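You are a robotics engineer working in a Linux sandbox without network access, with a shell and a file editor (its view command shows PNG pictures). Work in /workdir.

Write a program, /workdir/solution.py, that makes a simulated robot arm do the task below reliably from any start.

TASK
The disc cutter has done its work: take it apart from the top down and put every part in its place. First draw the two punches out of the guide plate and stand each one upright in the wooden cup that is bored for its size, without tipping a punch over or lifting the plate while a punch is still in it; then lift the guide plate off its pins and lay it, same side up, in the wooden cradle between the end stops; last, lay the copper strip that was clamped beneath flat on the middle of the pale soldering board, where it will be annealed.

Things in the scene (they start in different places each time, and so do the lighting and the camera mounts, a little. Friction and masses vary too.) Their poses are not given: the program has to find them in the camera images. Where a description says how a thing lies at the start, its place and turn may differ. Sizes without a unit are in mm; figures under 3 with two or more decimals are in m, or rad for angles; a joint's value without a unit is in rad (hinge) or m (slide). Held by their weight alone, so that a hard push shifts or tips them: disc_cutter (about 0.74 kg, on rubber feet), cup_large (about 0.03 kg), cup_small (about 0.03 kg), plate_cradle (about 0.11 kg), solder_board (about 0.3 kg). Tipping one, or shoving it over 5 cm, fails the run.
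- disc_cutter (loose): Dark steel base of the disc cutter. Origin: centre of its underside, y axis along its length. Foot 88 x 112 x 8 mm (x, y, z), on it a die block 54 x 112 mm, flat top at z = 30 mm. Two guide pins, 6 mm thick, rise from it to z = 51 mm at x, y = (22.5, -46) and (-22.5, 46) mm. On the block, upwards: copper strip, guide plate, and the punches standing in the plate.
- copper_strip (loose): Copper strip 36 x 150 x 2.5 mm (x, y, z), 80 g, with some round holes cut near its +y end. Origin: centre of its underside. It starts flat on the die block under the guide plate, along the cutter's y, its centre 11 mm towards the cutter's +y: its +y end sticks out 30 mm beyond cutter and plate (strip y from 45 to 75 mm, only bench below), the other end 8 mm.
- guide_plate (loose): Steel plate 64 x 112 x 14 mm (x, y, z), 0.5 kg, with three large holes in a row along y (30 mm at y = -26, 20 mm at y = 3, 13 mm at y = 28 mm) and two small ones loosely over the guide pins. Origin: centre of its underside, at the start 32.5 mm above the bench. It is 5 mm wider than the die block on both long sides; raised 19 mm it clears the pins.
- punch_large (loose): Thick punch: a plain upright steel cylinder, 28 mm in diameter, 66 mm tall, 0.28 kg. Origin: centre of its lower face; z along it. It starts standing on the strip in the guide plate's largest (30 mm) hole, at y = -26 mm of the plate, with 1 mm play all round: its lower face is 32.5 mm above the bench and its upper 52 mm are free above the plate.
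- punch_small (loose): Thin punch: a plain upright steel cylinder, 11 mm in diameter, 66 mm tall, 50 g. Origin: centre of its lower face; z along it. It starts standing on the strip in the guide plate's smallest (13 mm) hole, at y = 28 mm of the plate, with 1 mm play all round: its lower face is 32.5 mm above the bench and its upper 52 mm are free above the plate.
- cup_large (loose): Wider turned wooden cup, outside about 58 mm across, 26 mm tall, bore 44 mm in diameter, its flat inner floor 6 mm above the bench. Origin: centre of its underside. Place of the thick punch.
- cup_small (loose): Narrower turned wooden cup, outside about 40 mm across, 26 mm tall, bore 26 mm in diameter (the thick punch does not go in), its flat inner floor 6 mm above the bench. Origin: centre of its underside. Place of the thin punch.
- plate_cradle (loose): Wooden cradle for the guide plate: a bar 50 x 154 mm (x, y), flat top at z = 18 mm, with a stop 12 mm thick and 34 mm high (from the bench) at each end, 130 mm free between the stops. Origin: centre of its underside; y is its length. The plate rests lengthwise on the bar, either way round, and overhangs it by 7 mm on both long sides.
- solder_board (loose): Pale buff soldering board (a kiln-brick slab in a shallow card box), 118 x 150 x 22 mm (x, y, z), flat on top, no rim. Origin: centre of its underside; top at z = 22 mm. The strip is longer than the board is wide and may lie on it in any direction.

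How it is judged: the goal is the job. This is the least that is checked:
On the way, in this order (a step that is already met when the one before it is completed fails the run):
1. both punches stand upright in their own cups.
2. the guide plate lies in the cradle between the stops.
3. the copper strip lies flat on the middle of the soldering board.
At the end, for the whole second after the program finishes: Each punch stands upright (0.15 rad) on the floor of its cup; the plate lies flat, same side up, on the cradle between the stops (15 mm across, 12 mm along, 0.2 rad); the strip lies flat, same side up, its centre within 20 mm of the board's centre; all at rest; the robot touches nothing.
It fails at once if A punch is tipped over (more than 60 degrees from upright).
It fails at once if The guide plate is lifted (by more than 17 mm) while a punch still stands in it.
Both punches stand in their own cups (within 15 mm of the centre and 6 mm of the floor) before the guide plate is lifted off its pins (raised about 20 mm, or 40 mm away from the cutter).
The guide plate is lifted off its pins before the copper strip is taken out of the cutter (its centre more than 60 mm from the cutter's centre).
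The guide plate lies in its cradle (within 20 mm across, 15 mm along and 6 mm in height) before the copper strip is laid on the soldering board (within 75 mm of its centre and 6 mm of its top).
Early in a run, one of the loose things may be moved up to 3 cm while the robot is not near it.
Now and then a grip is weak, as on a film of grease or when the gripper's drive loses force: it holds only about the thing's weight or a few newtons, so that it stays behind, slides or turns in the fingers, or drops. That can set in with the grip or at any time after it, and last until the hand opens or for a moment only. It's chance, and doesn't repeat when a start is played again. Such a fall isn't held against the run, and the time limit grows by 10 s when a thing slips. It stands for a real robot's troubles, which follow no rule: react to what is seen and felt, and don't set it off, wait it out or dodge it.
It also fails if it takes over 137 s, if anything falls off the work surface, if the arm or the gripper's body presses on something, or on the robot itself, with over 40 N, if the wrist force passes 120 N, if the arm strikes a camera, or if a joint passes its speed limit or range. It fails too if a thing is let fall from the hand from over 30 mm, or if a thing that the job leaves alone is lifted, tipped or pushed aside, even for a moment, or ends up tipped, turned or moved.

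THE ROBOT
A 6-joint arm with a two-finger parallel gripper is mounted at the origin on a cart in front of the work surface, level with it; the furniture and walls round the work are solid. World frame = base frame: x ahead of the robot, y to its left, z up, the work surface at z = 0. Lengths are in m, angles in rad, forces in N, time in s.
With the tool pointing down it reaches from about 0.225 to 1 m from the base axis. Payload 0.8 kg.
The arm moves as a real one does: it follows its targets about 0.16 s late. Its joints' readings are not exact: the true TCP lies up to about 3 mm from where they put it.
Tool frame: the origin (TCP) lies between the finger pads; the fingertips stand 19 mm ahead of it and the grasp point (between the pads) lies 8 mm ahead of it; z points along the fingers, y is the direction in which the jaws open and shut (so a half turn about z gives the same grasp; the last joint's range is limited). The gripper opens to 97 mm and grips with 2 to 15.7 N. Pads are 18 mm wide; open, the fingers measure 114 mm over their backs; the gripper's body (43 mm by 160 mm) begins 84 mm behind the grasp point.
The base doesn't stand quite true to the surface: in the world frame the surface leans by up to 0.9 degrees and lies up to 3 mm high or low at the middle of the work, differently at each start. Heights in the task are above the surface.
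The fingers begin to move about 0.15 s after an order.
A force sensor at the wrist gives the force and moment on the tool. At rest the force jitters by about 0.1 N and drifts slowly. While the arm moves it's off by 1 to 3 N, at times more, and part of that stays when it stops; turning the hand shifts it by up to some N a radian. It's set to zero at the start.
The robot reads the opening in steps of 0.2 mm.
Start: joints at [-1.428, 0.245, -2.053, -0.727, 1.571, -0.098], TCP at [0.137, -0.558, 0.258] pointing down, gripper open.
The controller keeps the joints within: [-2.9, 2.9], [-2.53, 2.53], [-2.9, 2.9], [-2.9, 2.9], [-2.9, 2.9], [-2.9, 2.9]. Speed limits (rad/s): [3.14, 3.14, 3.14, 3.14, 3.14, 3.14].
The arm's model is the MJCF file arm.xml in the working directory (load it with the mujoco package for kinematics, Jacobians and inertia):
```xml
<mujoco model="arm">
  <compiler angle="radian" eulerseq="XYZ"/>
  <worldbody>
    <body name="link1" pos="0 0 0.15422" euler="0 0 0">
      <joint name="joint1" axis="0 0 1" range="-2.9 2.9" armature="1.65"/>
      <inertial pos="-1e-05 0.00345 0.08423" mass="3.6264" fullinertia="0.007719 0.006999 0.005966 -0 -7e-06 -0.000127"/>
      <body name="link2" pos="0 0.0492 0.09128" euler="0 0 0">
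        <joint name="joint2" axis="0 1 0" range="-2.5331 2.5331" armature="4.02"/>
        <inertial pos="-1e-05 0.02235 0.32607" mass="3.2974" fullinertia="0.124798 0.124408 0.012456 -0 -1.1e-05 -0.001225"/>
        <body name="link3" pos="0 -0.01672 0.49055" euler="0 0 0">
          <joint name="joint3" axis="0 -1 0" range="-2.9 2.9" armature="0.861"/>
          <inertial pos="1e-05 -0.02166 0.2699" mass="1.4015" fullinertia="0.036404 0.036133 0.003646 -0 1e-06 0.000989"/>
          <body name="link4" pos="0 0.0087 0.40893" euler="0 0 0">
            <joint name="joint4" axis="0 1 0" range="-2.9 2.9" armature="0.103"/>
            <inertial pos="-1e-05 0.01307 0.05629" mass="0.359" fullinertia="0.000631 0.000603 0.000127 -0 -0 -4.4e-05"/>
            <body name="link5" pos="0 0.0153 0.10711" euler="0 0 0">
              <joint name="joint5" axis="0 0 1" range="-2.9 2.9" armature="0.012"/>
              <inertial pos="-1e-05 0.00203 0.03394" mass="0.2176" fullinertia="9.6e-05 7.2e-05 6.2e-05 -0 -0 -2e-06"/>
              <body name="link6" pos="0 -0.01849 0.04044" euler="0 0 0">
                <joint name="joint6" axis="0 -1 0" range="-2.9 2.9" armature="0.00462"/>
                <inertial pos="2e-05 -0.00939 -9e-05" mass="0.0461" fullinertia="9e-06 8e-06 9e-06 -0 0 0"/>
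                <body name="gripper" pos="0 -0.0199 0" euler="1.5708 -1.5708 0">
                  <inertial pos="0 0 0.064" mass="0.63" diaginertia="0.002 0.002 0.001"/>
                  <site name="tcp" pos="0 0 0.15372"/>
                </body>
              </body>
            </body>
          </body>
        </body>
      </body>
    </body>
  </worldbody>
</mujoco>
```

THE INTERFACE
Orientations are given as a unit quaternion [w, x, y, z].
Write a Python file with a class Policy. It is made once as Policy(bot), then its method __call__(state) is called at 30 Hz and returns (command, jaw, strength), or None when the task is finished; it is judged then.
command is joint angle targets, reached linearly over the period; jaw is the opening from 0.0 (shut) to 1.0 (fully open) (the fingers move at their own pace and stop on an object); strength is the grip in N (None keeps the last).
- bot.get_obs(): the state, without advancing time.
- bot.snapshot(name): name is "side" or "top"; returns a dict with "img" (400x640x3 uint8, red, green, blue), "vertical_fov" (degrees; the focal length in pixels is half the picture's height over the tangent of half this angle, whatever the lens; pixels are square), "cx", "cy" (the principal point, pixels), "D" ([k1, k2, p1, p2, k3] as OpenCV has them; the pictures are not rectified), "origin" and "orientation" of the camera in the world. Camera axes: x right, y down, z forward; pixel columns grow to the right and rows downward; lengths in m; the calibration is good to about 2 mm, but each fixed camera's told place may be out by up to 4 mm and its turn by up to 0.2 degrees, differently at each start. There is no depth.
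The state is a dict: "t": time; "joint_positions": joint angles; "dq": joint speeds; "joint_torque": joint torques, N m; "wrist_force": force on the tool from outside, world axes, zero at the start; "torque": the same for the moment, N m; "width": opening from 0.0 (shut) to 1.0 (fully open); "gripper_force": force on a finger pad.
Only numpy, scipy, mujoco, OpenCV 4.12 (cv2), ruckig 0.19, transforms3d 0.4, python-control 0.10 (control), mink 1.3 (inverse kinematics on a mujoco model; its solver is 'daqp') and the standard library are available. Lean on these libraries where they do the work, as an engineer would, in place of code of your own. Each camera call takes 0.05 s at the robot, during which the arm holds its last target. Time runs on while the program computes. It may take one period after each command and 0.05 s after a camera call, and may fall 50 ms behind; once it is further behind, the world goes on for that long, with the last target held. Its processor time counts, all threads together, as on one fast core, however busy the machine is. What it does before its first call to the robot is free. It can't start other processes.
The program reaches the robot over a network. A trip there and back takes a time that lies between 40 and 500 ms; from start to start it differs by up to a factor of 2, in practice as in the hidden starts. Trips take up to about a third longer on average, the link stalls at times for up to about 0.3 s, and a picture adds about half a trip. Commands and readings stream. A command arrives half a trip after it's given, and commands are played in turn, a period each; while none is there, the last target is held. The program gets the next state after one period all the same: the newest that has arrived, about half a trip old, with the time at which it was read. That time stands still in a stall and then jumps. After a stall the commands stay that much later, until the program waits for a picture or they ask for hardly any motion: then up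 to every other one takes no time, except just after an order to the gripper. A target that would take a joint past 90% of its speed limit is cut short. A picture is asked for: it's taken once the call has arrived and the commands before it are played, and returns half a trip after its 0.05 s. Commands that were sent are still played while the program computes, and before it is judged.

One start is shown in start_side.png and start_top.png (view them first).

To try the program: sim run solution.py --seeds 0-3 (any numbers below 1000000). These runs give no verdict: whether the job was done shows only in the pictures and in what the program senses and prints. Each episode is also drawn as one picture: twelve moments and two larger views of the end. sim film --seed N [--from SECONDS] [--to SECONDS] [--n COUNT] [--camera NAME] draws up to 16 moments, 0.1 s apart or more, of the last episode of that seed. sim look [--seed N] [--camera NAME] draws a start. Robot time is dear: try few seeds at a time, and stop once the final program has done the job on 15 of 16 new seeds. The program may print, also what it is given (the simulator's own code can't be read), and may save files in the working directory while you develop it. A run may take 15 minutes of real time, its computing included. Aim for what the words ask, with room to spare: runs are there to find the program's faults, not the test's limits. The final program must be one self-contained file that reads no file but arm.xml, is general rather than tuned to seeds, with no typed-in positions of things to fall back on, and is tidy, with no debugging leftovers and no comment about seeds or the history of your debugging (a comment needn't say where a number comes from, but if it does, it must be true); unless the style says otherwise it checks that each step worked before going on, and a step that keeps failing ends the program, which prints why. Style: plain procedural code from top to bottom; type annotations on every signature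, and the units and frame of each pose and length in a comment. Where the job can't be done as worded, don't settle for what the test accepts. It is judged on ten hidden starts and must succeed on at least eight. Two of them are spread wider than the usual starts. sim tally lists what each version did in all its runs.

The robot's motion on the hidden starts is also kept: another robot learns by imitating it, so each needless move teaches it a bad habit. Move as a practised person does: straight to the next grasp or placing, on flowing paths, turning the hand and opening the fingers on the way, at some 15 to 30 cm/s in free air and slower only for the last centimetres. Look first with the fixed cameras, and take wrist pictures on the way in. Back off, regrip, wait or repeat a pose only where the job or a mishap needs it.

View /workdir/start_side.png

View /workdir/start_top.png

```bash
cd /workdir; ls -la; cat arm.xml; sim --help; sim run --help; sim look --help; sim film --help; nproc; python -V
```

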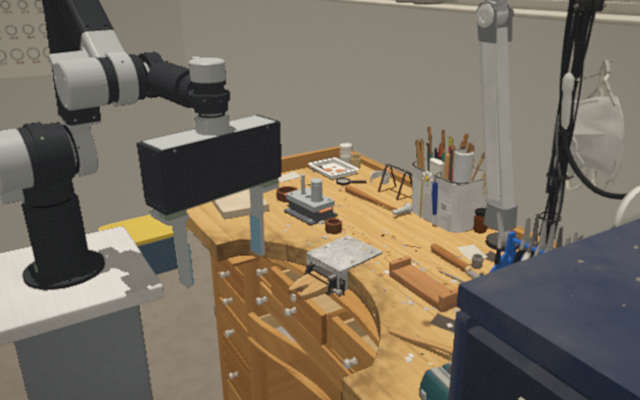

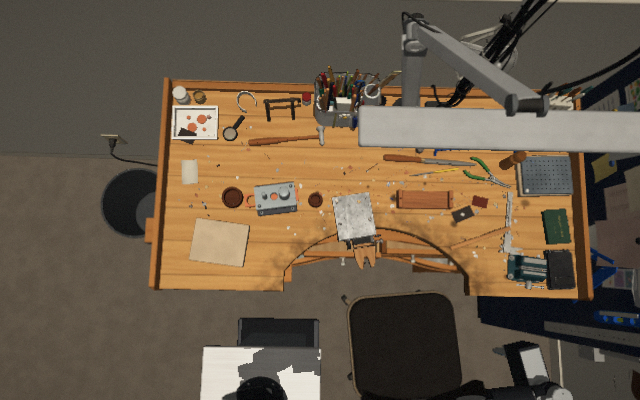

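```text
total 780
drwxr-xr-x  3 agent agent   4096 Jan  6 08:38 .
drwxr-xr-x 23 root  root    4096 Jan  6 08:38 ..
-rw-r--r--  1 agent agent   2066 Jan  1  1970 arm.xml
drwxr-xr-x  2 agent agent   4096 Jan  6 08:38 pics
-rw-r--r--  1 agent agent 372502 Jan  1  1970 start_side.png
-rw-r--r--  1 agent agent 408943 Jan  1  1970 start_top.png
<mujoco model="arm">
  <compiler angle="radian" eulerseq="XYZ"/>
  <worldbody>
    <body name="link1" pos="0 0 0.15422" euler="0 0 0">
      <joint name="joint1" axis="0 0 1" range="-2.9 2.9" armature="1.65"/>
      <inertial pos="-1e-05 0.00345 0.08423" mass="3.6264" fullinertia="0.007719 0.006999 0.005966 -0 -7e-06 -0.000127"/>
      <body name="link2" pos="0 0.0492 0.09128" euler="0 0 0">
        <joint name="joint2" axis="0 1 0" range="-2.5331 2.5331" armature="4.02"/>
        <inertial pos="-1e-05 0.02235 0.32607" mass="3.2974" fullinertia="0.124798 0.124408 0.012456 -0 -1.1e-05 -0.001225"/>
        <body name="link3" pos="0 -0.01672 0.49055" euler="0 0 0">
          <joint name="joint3" axis="0 -1 0" range="-2.9 2.9" armature="0.861"/>
          <inertial pos="1e-05 -0.02166 0.2699" mass="1.4015" fullinertia="0.036404 0.036133 0.003646 -0 1e-06 0.000989"/>
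          <body name="link4" pos="0 0.0087 0.40893" euler="0 0 0">
            <joint name="joint4" axis="0 1 0" range="-2.9 2.9" armature="0.103"/>
            <inertial pos="-1e-05 0.01307 0.05629" mass="0.359" fullinertia="0.000631 0.000603 0.000127 -0 -0 -4.4e-05"/>
            <body name="link5" pos="0 0.0153 0.10711" euler="0 0 0">
              <joint name="joint5" axis="0 0 1" range="-2.9 2.9" armature="0.012"/>
              <inertial pos="-1e-05 0.00203 0.03394" mass="0.2176" fullinertia="9.6e-05 7.2e-05 6.2e-05 -0 -0 -2e-06"/>
              <body name="link6" pos="0 -0.01849 0.04044" euler="0 0 0">
                <joint name="joint6" axis="0 -1 0" range="-2.9 2.9" armature="0.00462"/>
                <inertial pos="2e-05 -0.00939 -9e-05" mass="0.0461" fullinertia="9e-06 8e-06 9e-06 -0 0 0"/>
                <body name="gripper" pos="0 -0.0199 0" euler="1.5708 -1.5708 0">
                  <inertial pos="0 0 0.064" mass="0.63" diaginertia="0.002 0.002 0.001"/>
                  <site name="tcp" pos="0 0 0.15372"/>
                </body>
              </body>
            </body>
          </body>
        </body>
      </body>
    </body>
  </worldbody>
</mujoco>usage: sim [-h] {run,look,film,tally} ...

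positional arguments:
  {run,look,film,tally}

options:
  -h, --help            show this help message and exit
usage: sim run [-h] [--seeds SEEDS] [--film] program

positional arguments:
  program

options:
  -h, --help     show this help message and exit
  --seeds SEEDS
  --film
usage: sim look [-h] [--seed SEED] [--camera CAMERA]

options:
  -h, --help       show this help message and exit
  --seed SEED
  --camera CAMERA
usage: sim film [-h] [--seed SEED] [--from START] [--to STOP] [--n N]
                [--camera CAMERA]

options:
  -h, --help       show this help message and exit
  --seed SEED
  --from START
  --to STOP
  --n N
  --camera CAMERA
4
Python 3.13.15
```

```bash
cd /workdir; for s in 0 1 2; do sim look --seed $s; done; sim look --seed 0 --camera top; sim look --seed 0 --camera foo; ls -la pics; sim tally; python -c "import matplotlib, PIL; print('ok')"
```

```text
picture: /workdir/pics/look_1.png
picture: /workdir/pics/look_2.png
picture: /workdir/pics/look_3.png
picture: /workdir/pics/look_4.png
total 1496
drwxr-xr-x 2 agent agent   4096 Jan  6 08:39 .
drwxr-xr-x 3 agent agent   4096 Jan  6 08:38 ..
-rw-r--r-- 1 agent agent 371304 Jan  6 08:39 look_1.png
-rw-r--r-- 1 agent agent 370609 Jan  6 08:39 look_2.png
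-rw-r--r-- 1 agent agent 366668 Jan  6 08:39 look_3.png
-rw-r--r-- 1 agent agent 406141 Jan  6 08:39 look_4.png
no runs yet
ok
refused: cameras: side, top
```

```bash
cd /workdir; mkdir -p dev data; cat > dev/probe.py <<'E'
import pickle, time, os, glob, numpy as np
class Policy:
    def __init__(self, bot):
        out={'obs':bot.get_obs()}
        for k,n in (('top','top'),('side','side'),('top2','top')):
            out[k]=bot.snapshot(n)
            print(k,bot.get_obs()['t'],{a:b for a,b in out[k].items() if a!='img'})
        print(out['obs'])
        i=len(glob.glob('/workdir/data/p*.pkl'))
        pickle.dump(out,open('/workdir/data/p%d_%d.pkl'%(i,os.getpid()),'wb'))
    def __call__(self,s):
        return None
E
sim run dev/probe.py --seeds 0-1; ls data pics
```

```text
seed 0: ran (2.22 s)
  peaks (forces smoothed over 0.04 s; joint_speed as a share of its limit): {'wrist_N': 0.02, 'joint_speed': 0.0}
  printed:
    top 0.2083 {'vertical_fov': 44.57552693240528, 'cx': 314.62811870823907, 'cy': 204.82569901027074, 'D': array([0.034942, 0.      , 0.      , 0.      , 0.      ]), 'origin': array([ 0.31897723, -0.10675872,  1.34998132]), 'orientation': array([-0.06358684,  0.70566765, -0.70319615,  0.05920356])}
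    side 0.5167 {'vertical_fov': 38.99128097715637, 'cx': 324.3367085487966, 'cy': 199.3806376145907, 'D': array([0.06952368, 0.        , 0.        , 0.        , 0.        ]), 'origin': array([-0.08466527, -1.16451951,  0.57048766]), 'orientation': array([-0.53413533,  0.80125865, -0.2312549 ,  0.13858277])}
    top2 0.8083 {'vertical_fov': 44.57552693240528, 'cx': 314.62811870823907, 'cy': 204.82569901027074, 'D': array([0.034942, 0.      , 0.      , 0.      , 0.      ]), 'origin': array([ 0.31897723, -0.10675872,  1.34998132]), 'orientation': array([-0.06358684,  0.70566765, -0.70319615,  0.05920356])}
    {'t': 0.0, 'joint_positions': array([-1.42840536,  0.24578769, -2.05318911, -0.72615262,  1.5708032 ,
           -0.09841939]), 'dq': array([ 1.30368871e-03, -9.89328134e-04, -2.88399279e-03, -1.74855927e-03,
           -2.81047097e-03, -2.02096243e-05]), 'joint_torque': array([-3.11273314e-02, -1.35342066e+01,  1.00928190e+01, -1.50102583e+00,
           -3.49697923e-03,  1.97916351e-03]), 'wrist_force': array([0., 0., 0.]), 'torque': array([-7.35073595e-05, -1.03427203e-03,  6.25641908e-04]), 'gripper_force': 0.0, 'width': 1.0004142502071252}
seed 1: ran (2.02 s)
  peaks (forces smoothed over 0.04 s; joint_speed as a share of its limit): {'wrist_N': 0.04, 'joint_speed': 0.0}
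  printed:
    top 0.175 {'vertical_fov': 44.57552693240528, 'cx': 314.62811870823907, 'cy': 204.82569901027074, 'D': array([0.034942, 0.      , 0.      , 0.      , 0.      ]), 'origin': array([ 0.33758781, -0.10582877,  1.34668969]), 'orientation': array([ 0.04574366, -0.69882209,  0.71200163, -0.05107721])}
    side 0.375 {'vertical_fov': 38.99128097715637, 'cx': 324.3367085487966, 'cy': 199.3806376145907, 'D': array([0.06952368, 0.        , 0.        , 0.        , 0.        ]), 'origin': array([-0.05978509, -1.15402505,  0.60754226]), 'orientation': array([-0.51511462,  0.81548094, -0.22837489,  0.13225987])}
    top2 0.6667 {'vertical_fov': 44.57552693240528, 'cx': 314.62811870823907, 'cy': 204.82569901027074, 'D': array([0.034942, 0.      , 0.      , 0.      , 0.      ]), 'origin': array([ 0.33758781, -0.10582877,  1.34668969]), 'orientation': array([ 0.04574366, -0.69882209,  0.71200163, -0.05107721])}
    {'t': 0.0, 'joint_positions': array([-1.42840975,  0.24580047, -2.05323543, -0.72616569,  1.5707956 ,
           -0.09839558]), 'dq': array([-5.97758636e-04,  2.92781806e-04, -2.68642908e-03,  1.70218831e-05,
            3.51140475e-03,  2.80197034e-03]), 'joint_torque': array([ 1.75849354e-01, -1.84704484e+01,  7.99030510e+00, -1.49559010e+00,
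            9.72931613e-03,  4.53211504e-03]), 'wrist_force': array([0., 0., 0.]), 'torque': array([0.0119878 , 0.00799141, 0.00451714]), 'gripper_force': 0.0, 'width': 1.0004142502071252}
2 run
data:
p0_985.pkl
p1_984.pkl

pics:
look_1.png
look_2.png
look_3.png
look_4.png
```

```bash
cd /workdir; rm data/*; cat > dev/probe.py <<'E'
import pickle
class Policy:
    def __init__(self, bot):
        out={'obs':bot.get_obs()}
        for k,n in (('top','top'),('side','side'),('top2','top')):
            out[k]=bot.snapshot(n)
        key='%d'%(abs(out['top']['origin'][0])*1e7)
        print('KEY',key)
        pickle.dump(out,open('/workdir/data/k%s.pkl'%key,'wb'))
    def __call__(self,s):
        return None
E
sim run dev/probe.py --seeds 0-15 > dev/out.txt; python - <<'E'
import re,os
t=open('dev/out.txt').read()
for s,k in re.findall(r'seed (\d+):.*?KEY (\d+)',t,re.S): os.rename(f'data/k{k}.pkl',f'data/s{s}.pkl')
E
ls data; python - <<'E'
import pickle,cv2,numpy as np
T=[];S=[]
for s in range(16):
    d=pickle.load(open(f'data/s{s}.pkl','rb'))
    T.append(cv2.resize(d['top']['img'][100:320,130:530],None,fx=1.2,fy=1.2)); S.append(d['side']['img'][120:360,140:540])
    print(s,d['top']['origin'].round(3),d['side']['origin'].round(3),np.std(d['top']['img'].astype(float)-d['top2']['img']))
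for n,L in(('T',T),('S',S)):
    cv2.imwrite(f'dev/{n}.png',np.vstack([np.hstack(L[i*4:i*4+4]) for i in range(4)])[...,::-1])
E
```

View /workdir/dev/T.png

View /workdir/dev/S.png

```text
s0.pkl
s1.pkl
s10.pkl
s11.pkl
s12.pkl
s13.pkl
s14.pkl
s15.pkl
s2.pkl
s3.pkl
s4.pkl
s5.pkl
s6.pkl
s7.pkl
s8.pkl
s9.pkl
0 [ 0.319 -0.107  1.35 ] [-0.085 -1.165  0.57 ] 2.7237446302404873
1 [ 0.338 -0.106  1.347] [-0.06  -1.154  0.608] 2.8141686476459786
2 [ 0.302 -0.128  1.37 ] [-0.064 -1.167  0.581] 2.7446673166825413
3 [ 0.301 -0.12   1.36 ] [-0.094 -1.167  0.574] 2.7849079857160746
4 [ 0.334 -0.105  1.347] [-0.073 -1.151  0.611] 2.785062999585483
5 [ 0.297 -0.126  1.37 ] [-0.055 -1.172  0.57 ] 2.8486593841187653
6 [ 0.32  -0.131  1.375] [-0.075 -1.168  0.605] 2.8529256254879782
7 [ 0.313 -0.113  1.34 ] [-0.086 -1.187  0.553] 2.9791757599404014
8 [ 0.302 -0.099  1.362] [-0.053 -1.15   0.596] 2.771737771955991
9 [ 0.307 -0.106  1.369] [-0.06  -1.177  0.595] 2.7872145646502715
10 [ 0.323 -0.118  1.378] [-0.064 -1.144  0.577] 2.6920240506046778
11 [ 0.291 -0.103  1.337] [-0.084 -1.159  0.578] 2.7645354062841503
12 [ 0.289 -0.106  1.373] [-0.067 -1.168  0.598] 2.8100943481957055
13 [ 0.332 -0.128  1.351] [-0.053 -1.18   0.58 ] 2.714472537690814
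14 [ 0.287 -0.106  1.339] [-0.056 -1.142  0.582] 2.7420143427613977
15 [ 0.295 -0.139  1.337] [-0.054 -1.184  0.577] 2.7063715402796
```

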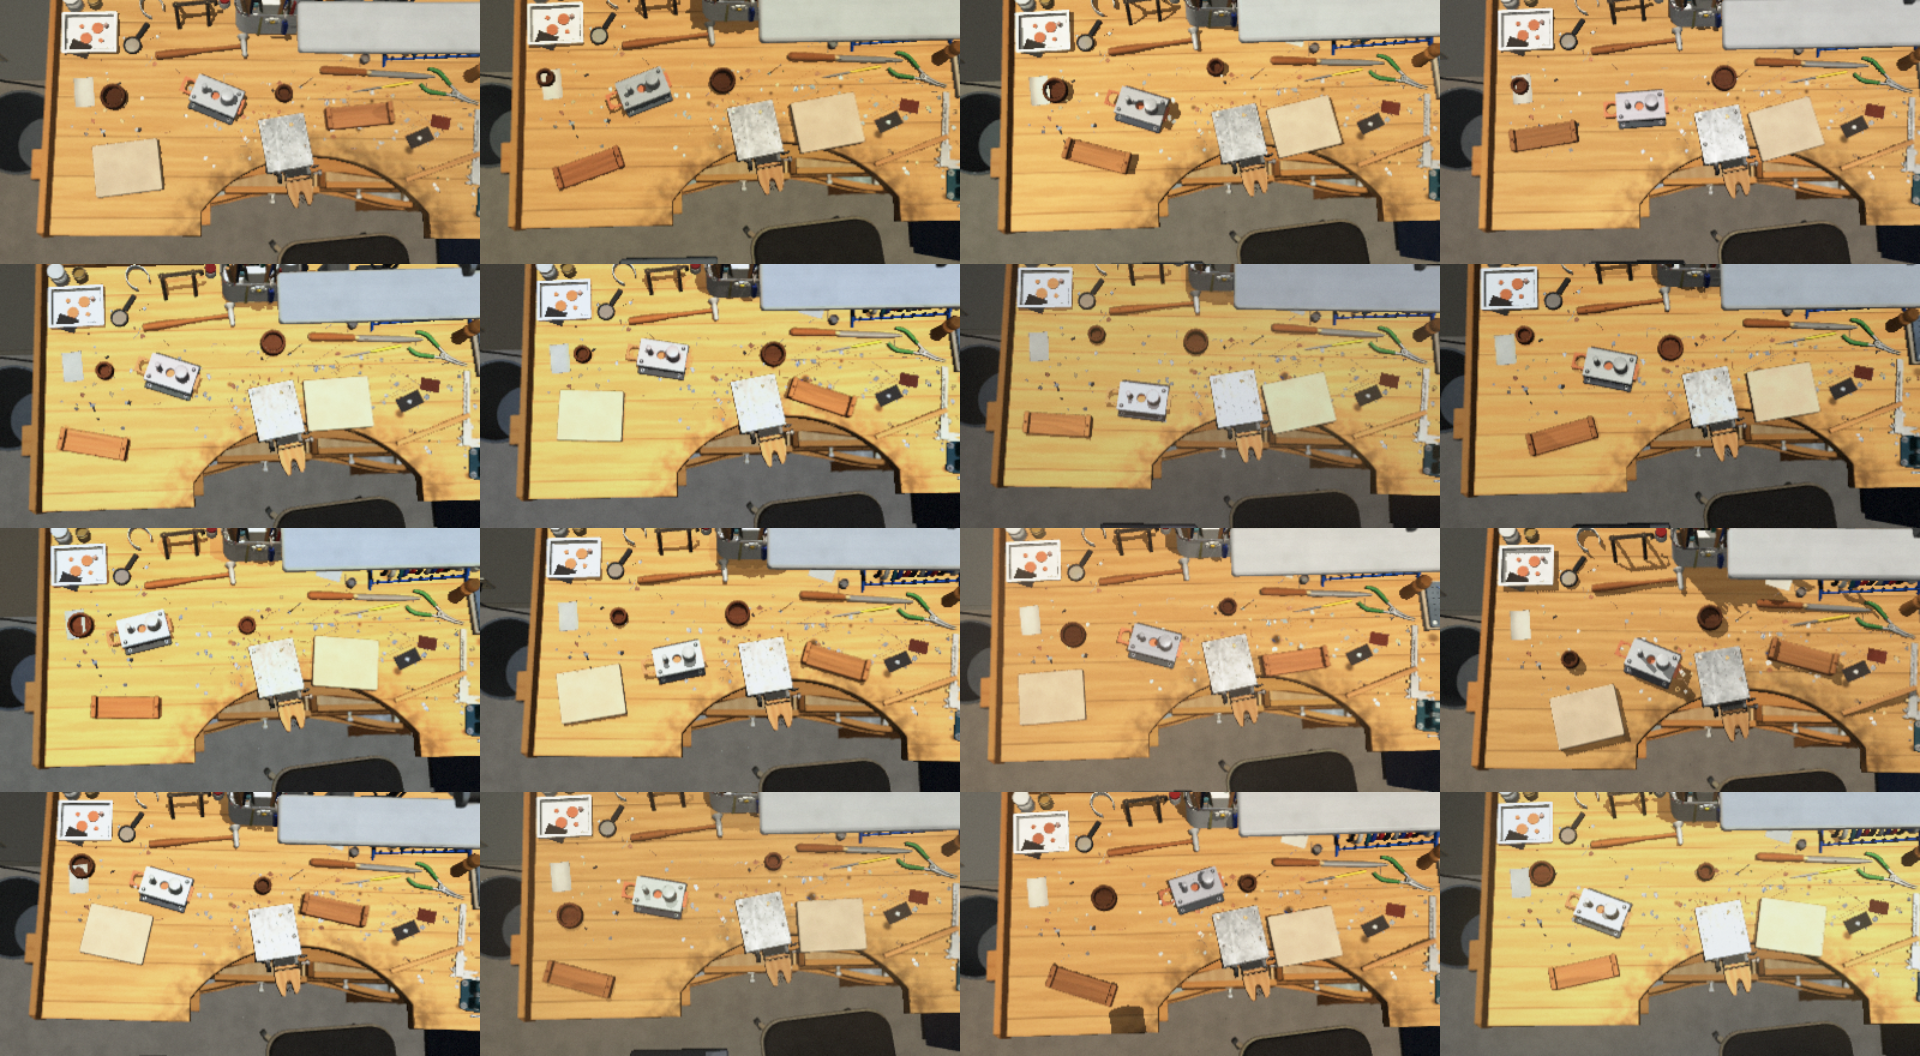

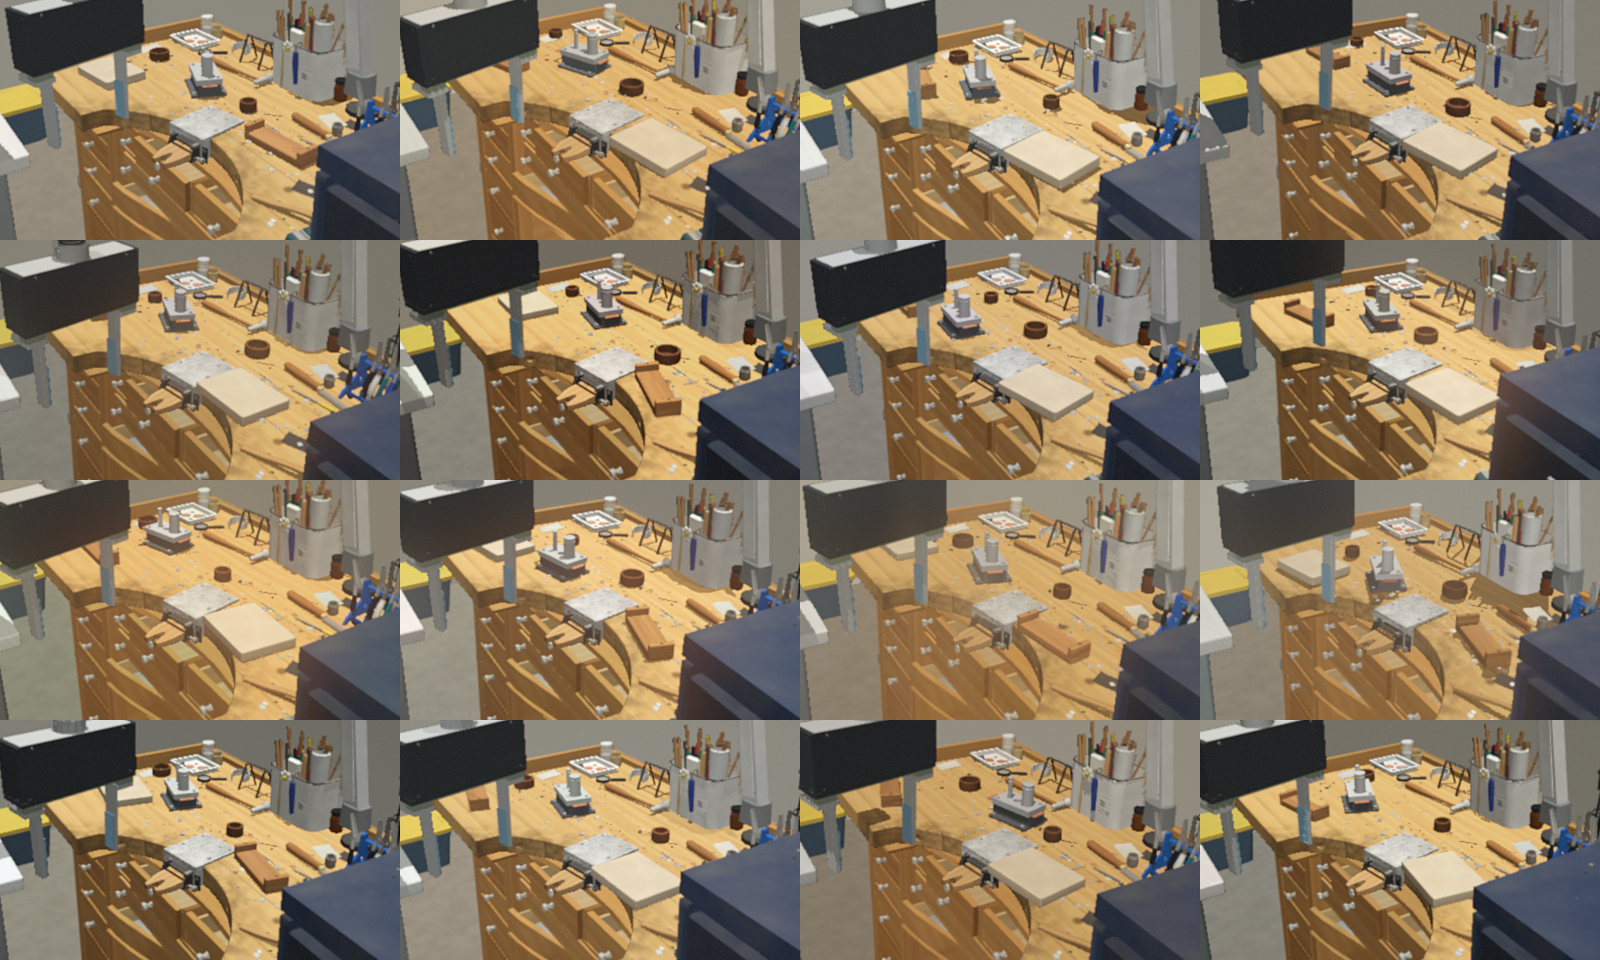

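```bash
cd /workdir; cat > dev/util.py <<'E'
import pickle,cv2,numpy as np
from scipy.spatial.transform import Rotation as Rot
def load(s): return pickle.load(open(f'/workdir/data/s{s}.pkl','rb'))
def proj(c,P):
    R=Rot.from_quat(c['orientation'],scalar_first=True).as_matrix()
    p=(P-c['origin'])@R; x=p[...,:2]/p[...,2:]
    r2=(x**2).sum(-1,keepdims=True); f=200/np.tan(np.radians(c['vertical_fov'])/2)
    return x*(1+c['D'][0]*r2)*f+[c['cx'],c['cy']]
def ortho(c,z,x0,x1,y0,y1,res):
    X,Y=np.meshgrid(np.arange(x1,x0,-res),np.arange(y1,y0,-res),indexing='ij')
    uv=proj(c,np.stack([X,Y,X*0+z],-1)).astype(np.float32)
    return cv2.remap(c['img'],uv[...,0],uv[...,1],cv2.INTER_CUBIC)
E
cd dev; python - <<'E'
from util import *
L=[]
for s in (2,11):
    im=ortho(load(s)['top'],0,0.2,0.9,-0.75,0.45,0.0008)
    for x in np.arange(.2,.9,.1): cv2.putText(im,'%.1f'%x,(0,int((.9-x)/.0008)),0,.5,(255,255,255))
    for y in np.arange(-.7,.45,.1): cv2.putText(im,'|%.1f'%y,(int((.45-y)/.0008),15),0,.5,(255,255,255))
    L.append(im)
cv2.imwrite('T.png',np.vstack(L)[...,::-1])
L=[]
for s in (0,3,9):
    d=load(s)
    L.append(cv2.resize(d['side']['img'][140:250,250:440],None,fx=5,fy=5,interpolation=cv2.INTER_CUBIC))
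    L.append(cv2.resize(d['top']['img'][140:250,190:380],None,fx=5,fy=5,interpolation=cv2.INTER_CUBIC))
cv2.imwrite('S.png',np.vstack([np.hstack(L[i*2:i*2+2]) for i in range(3)])[...,::-1])
E
```

View /workdir/dev/T.png

View /workdir/dev/S.png

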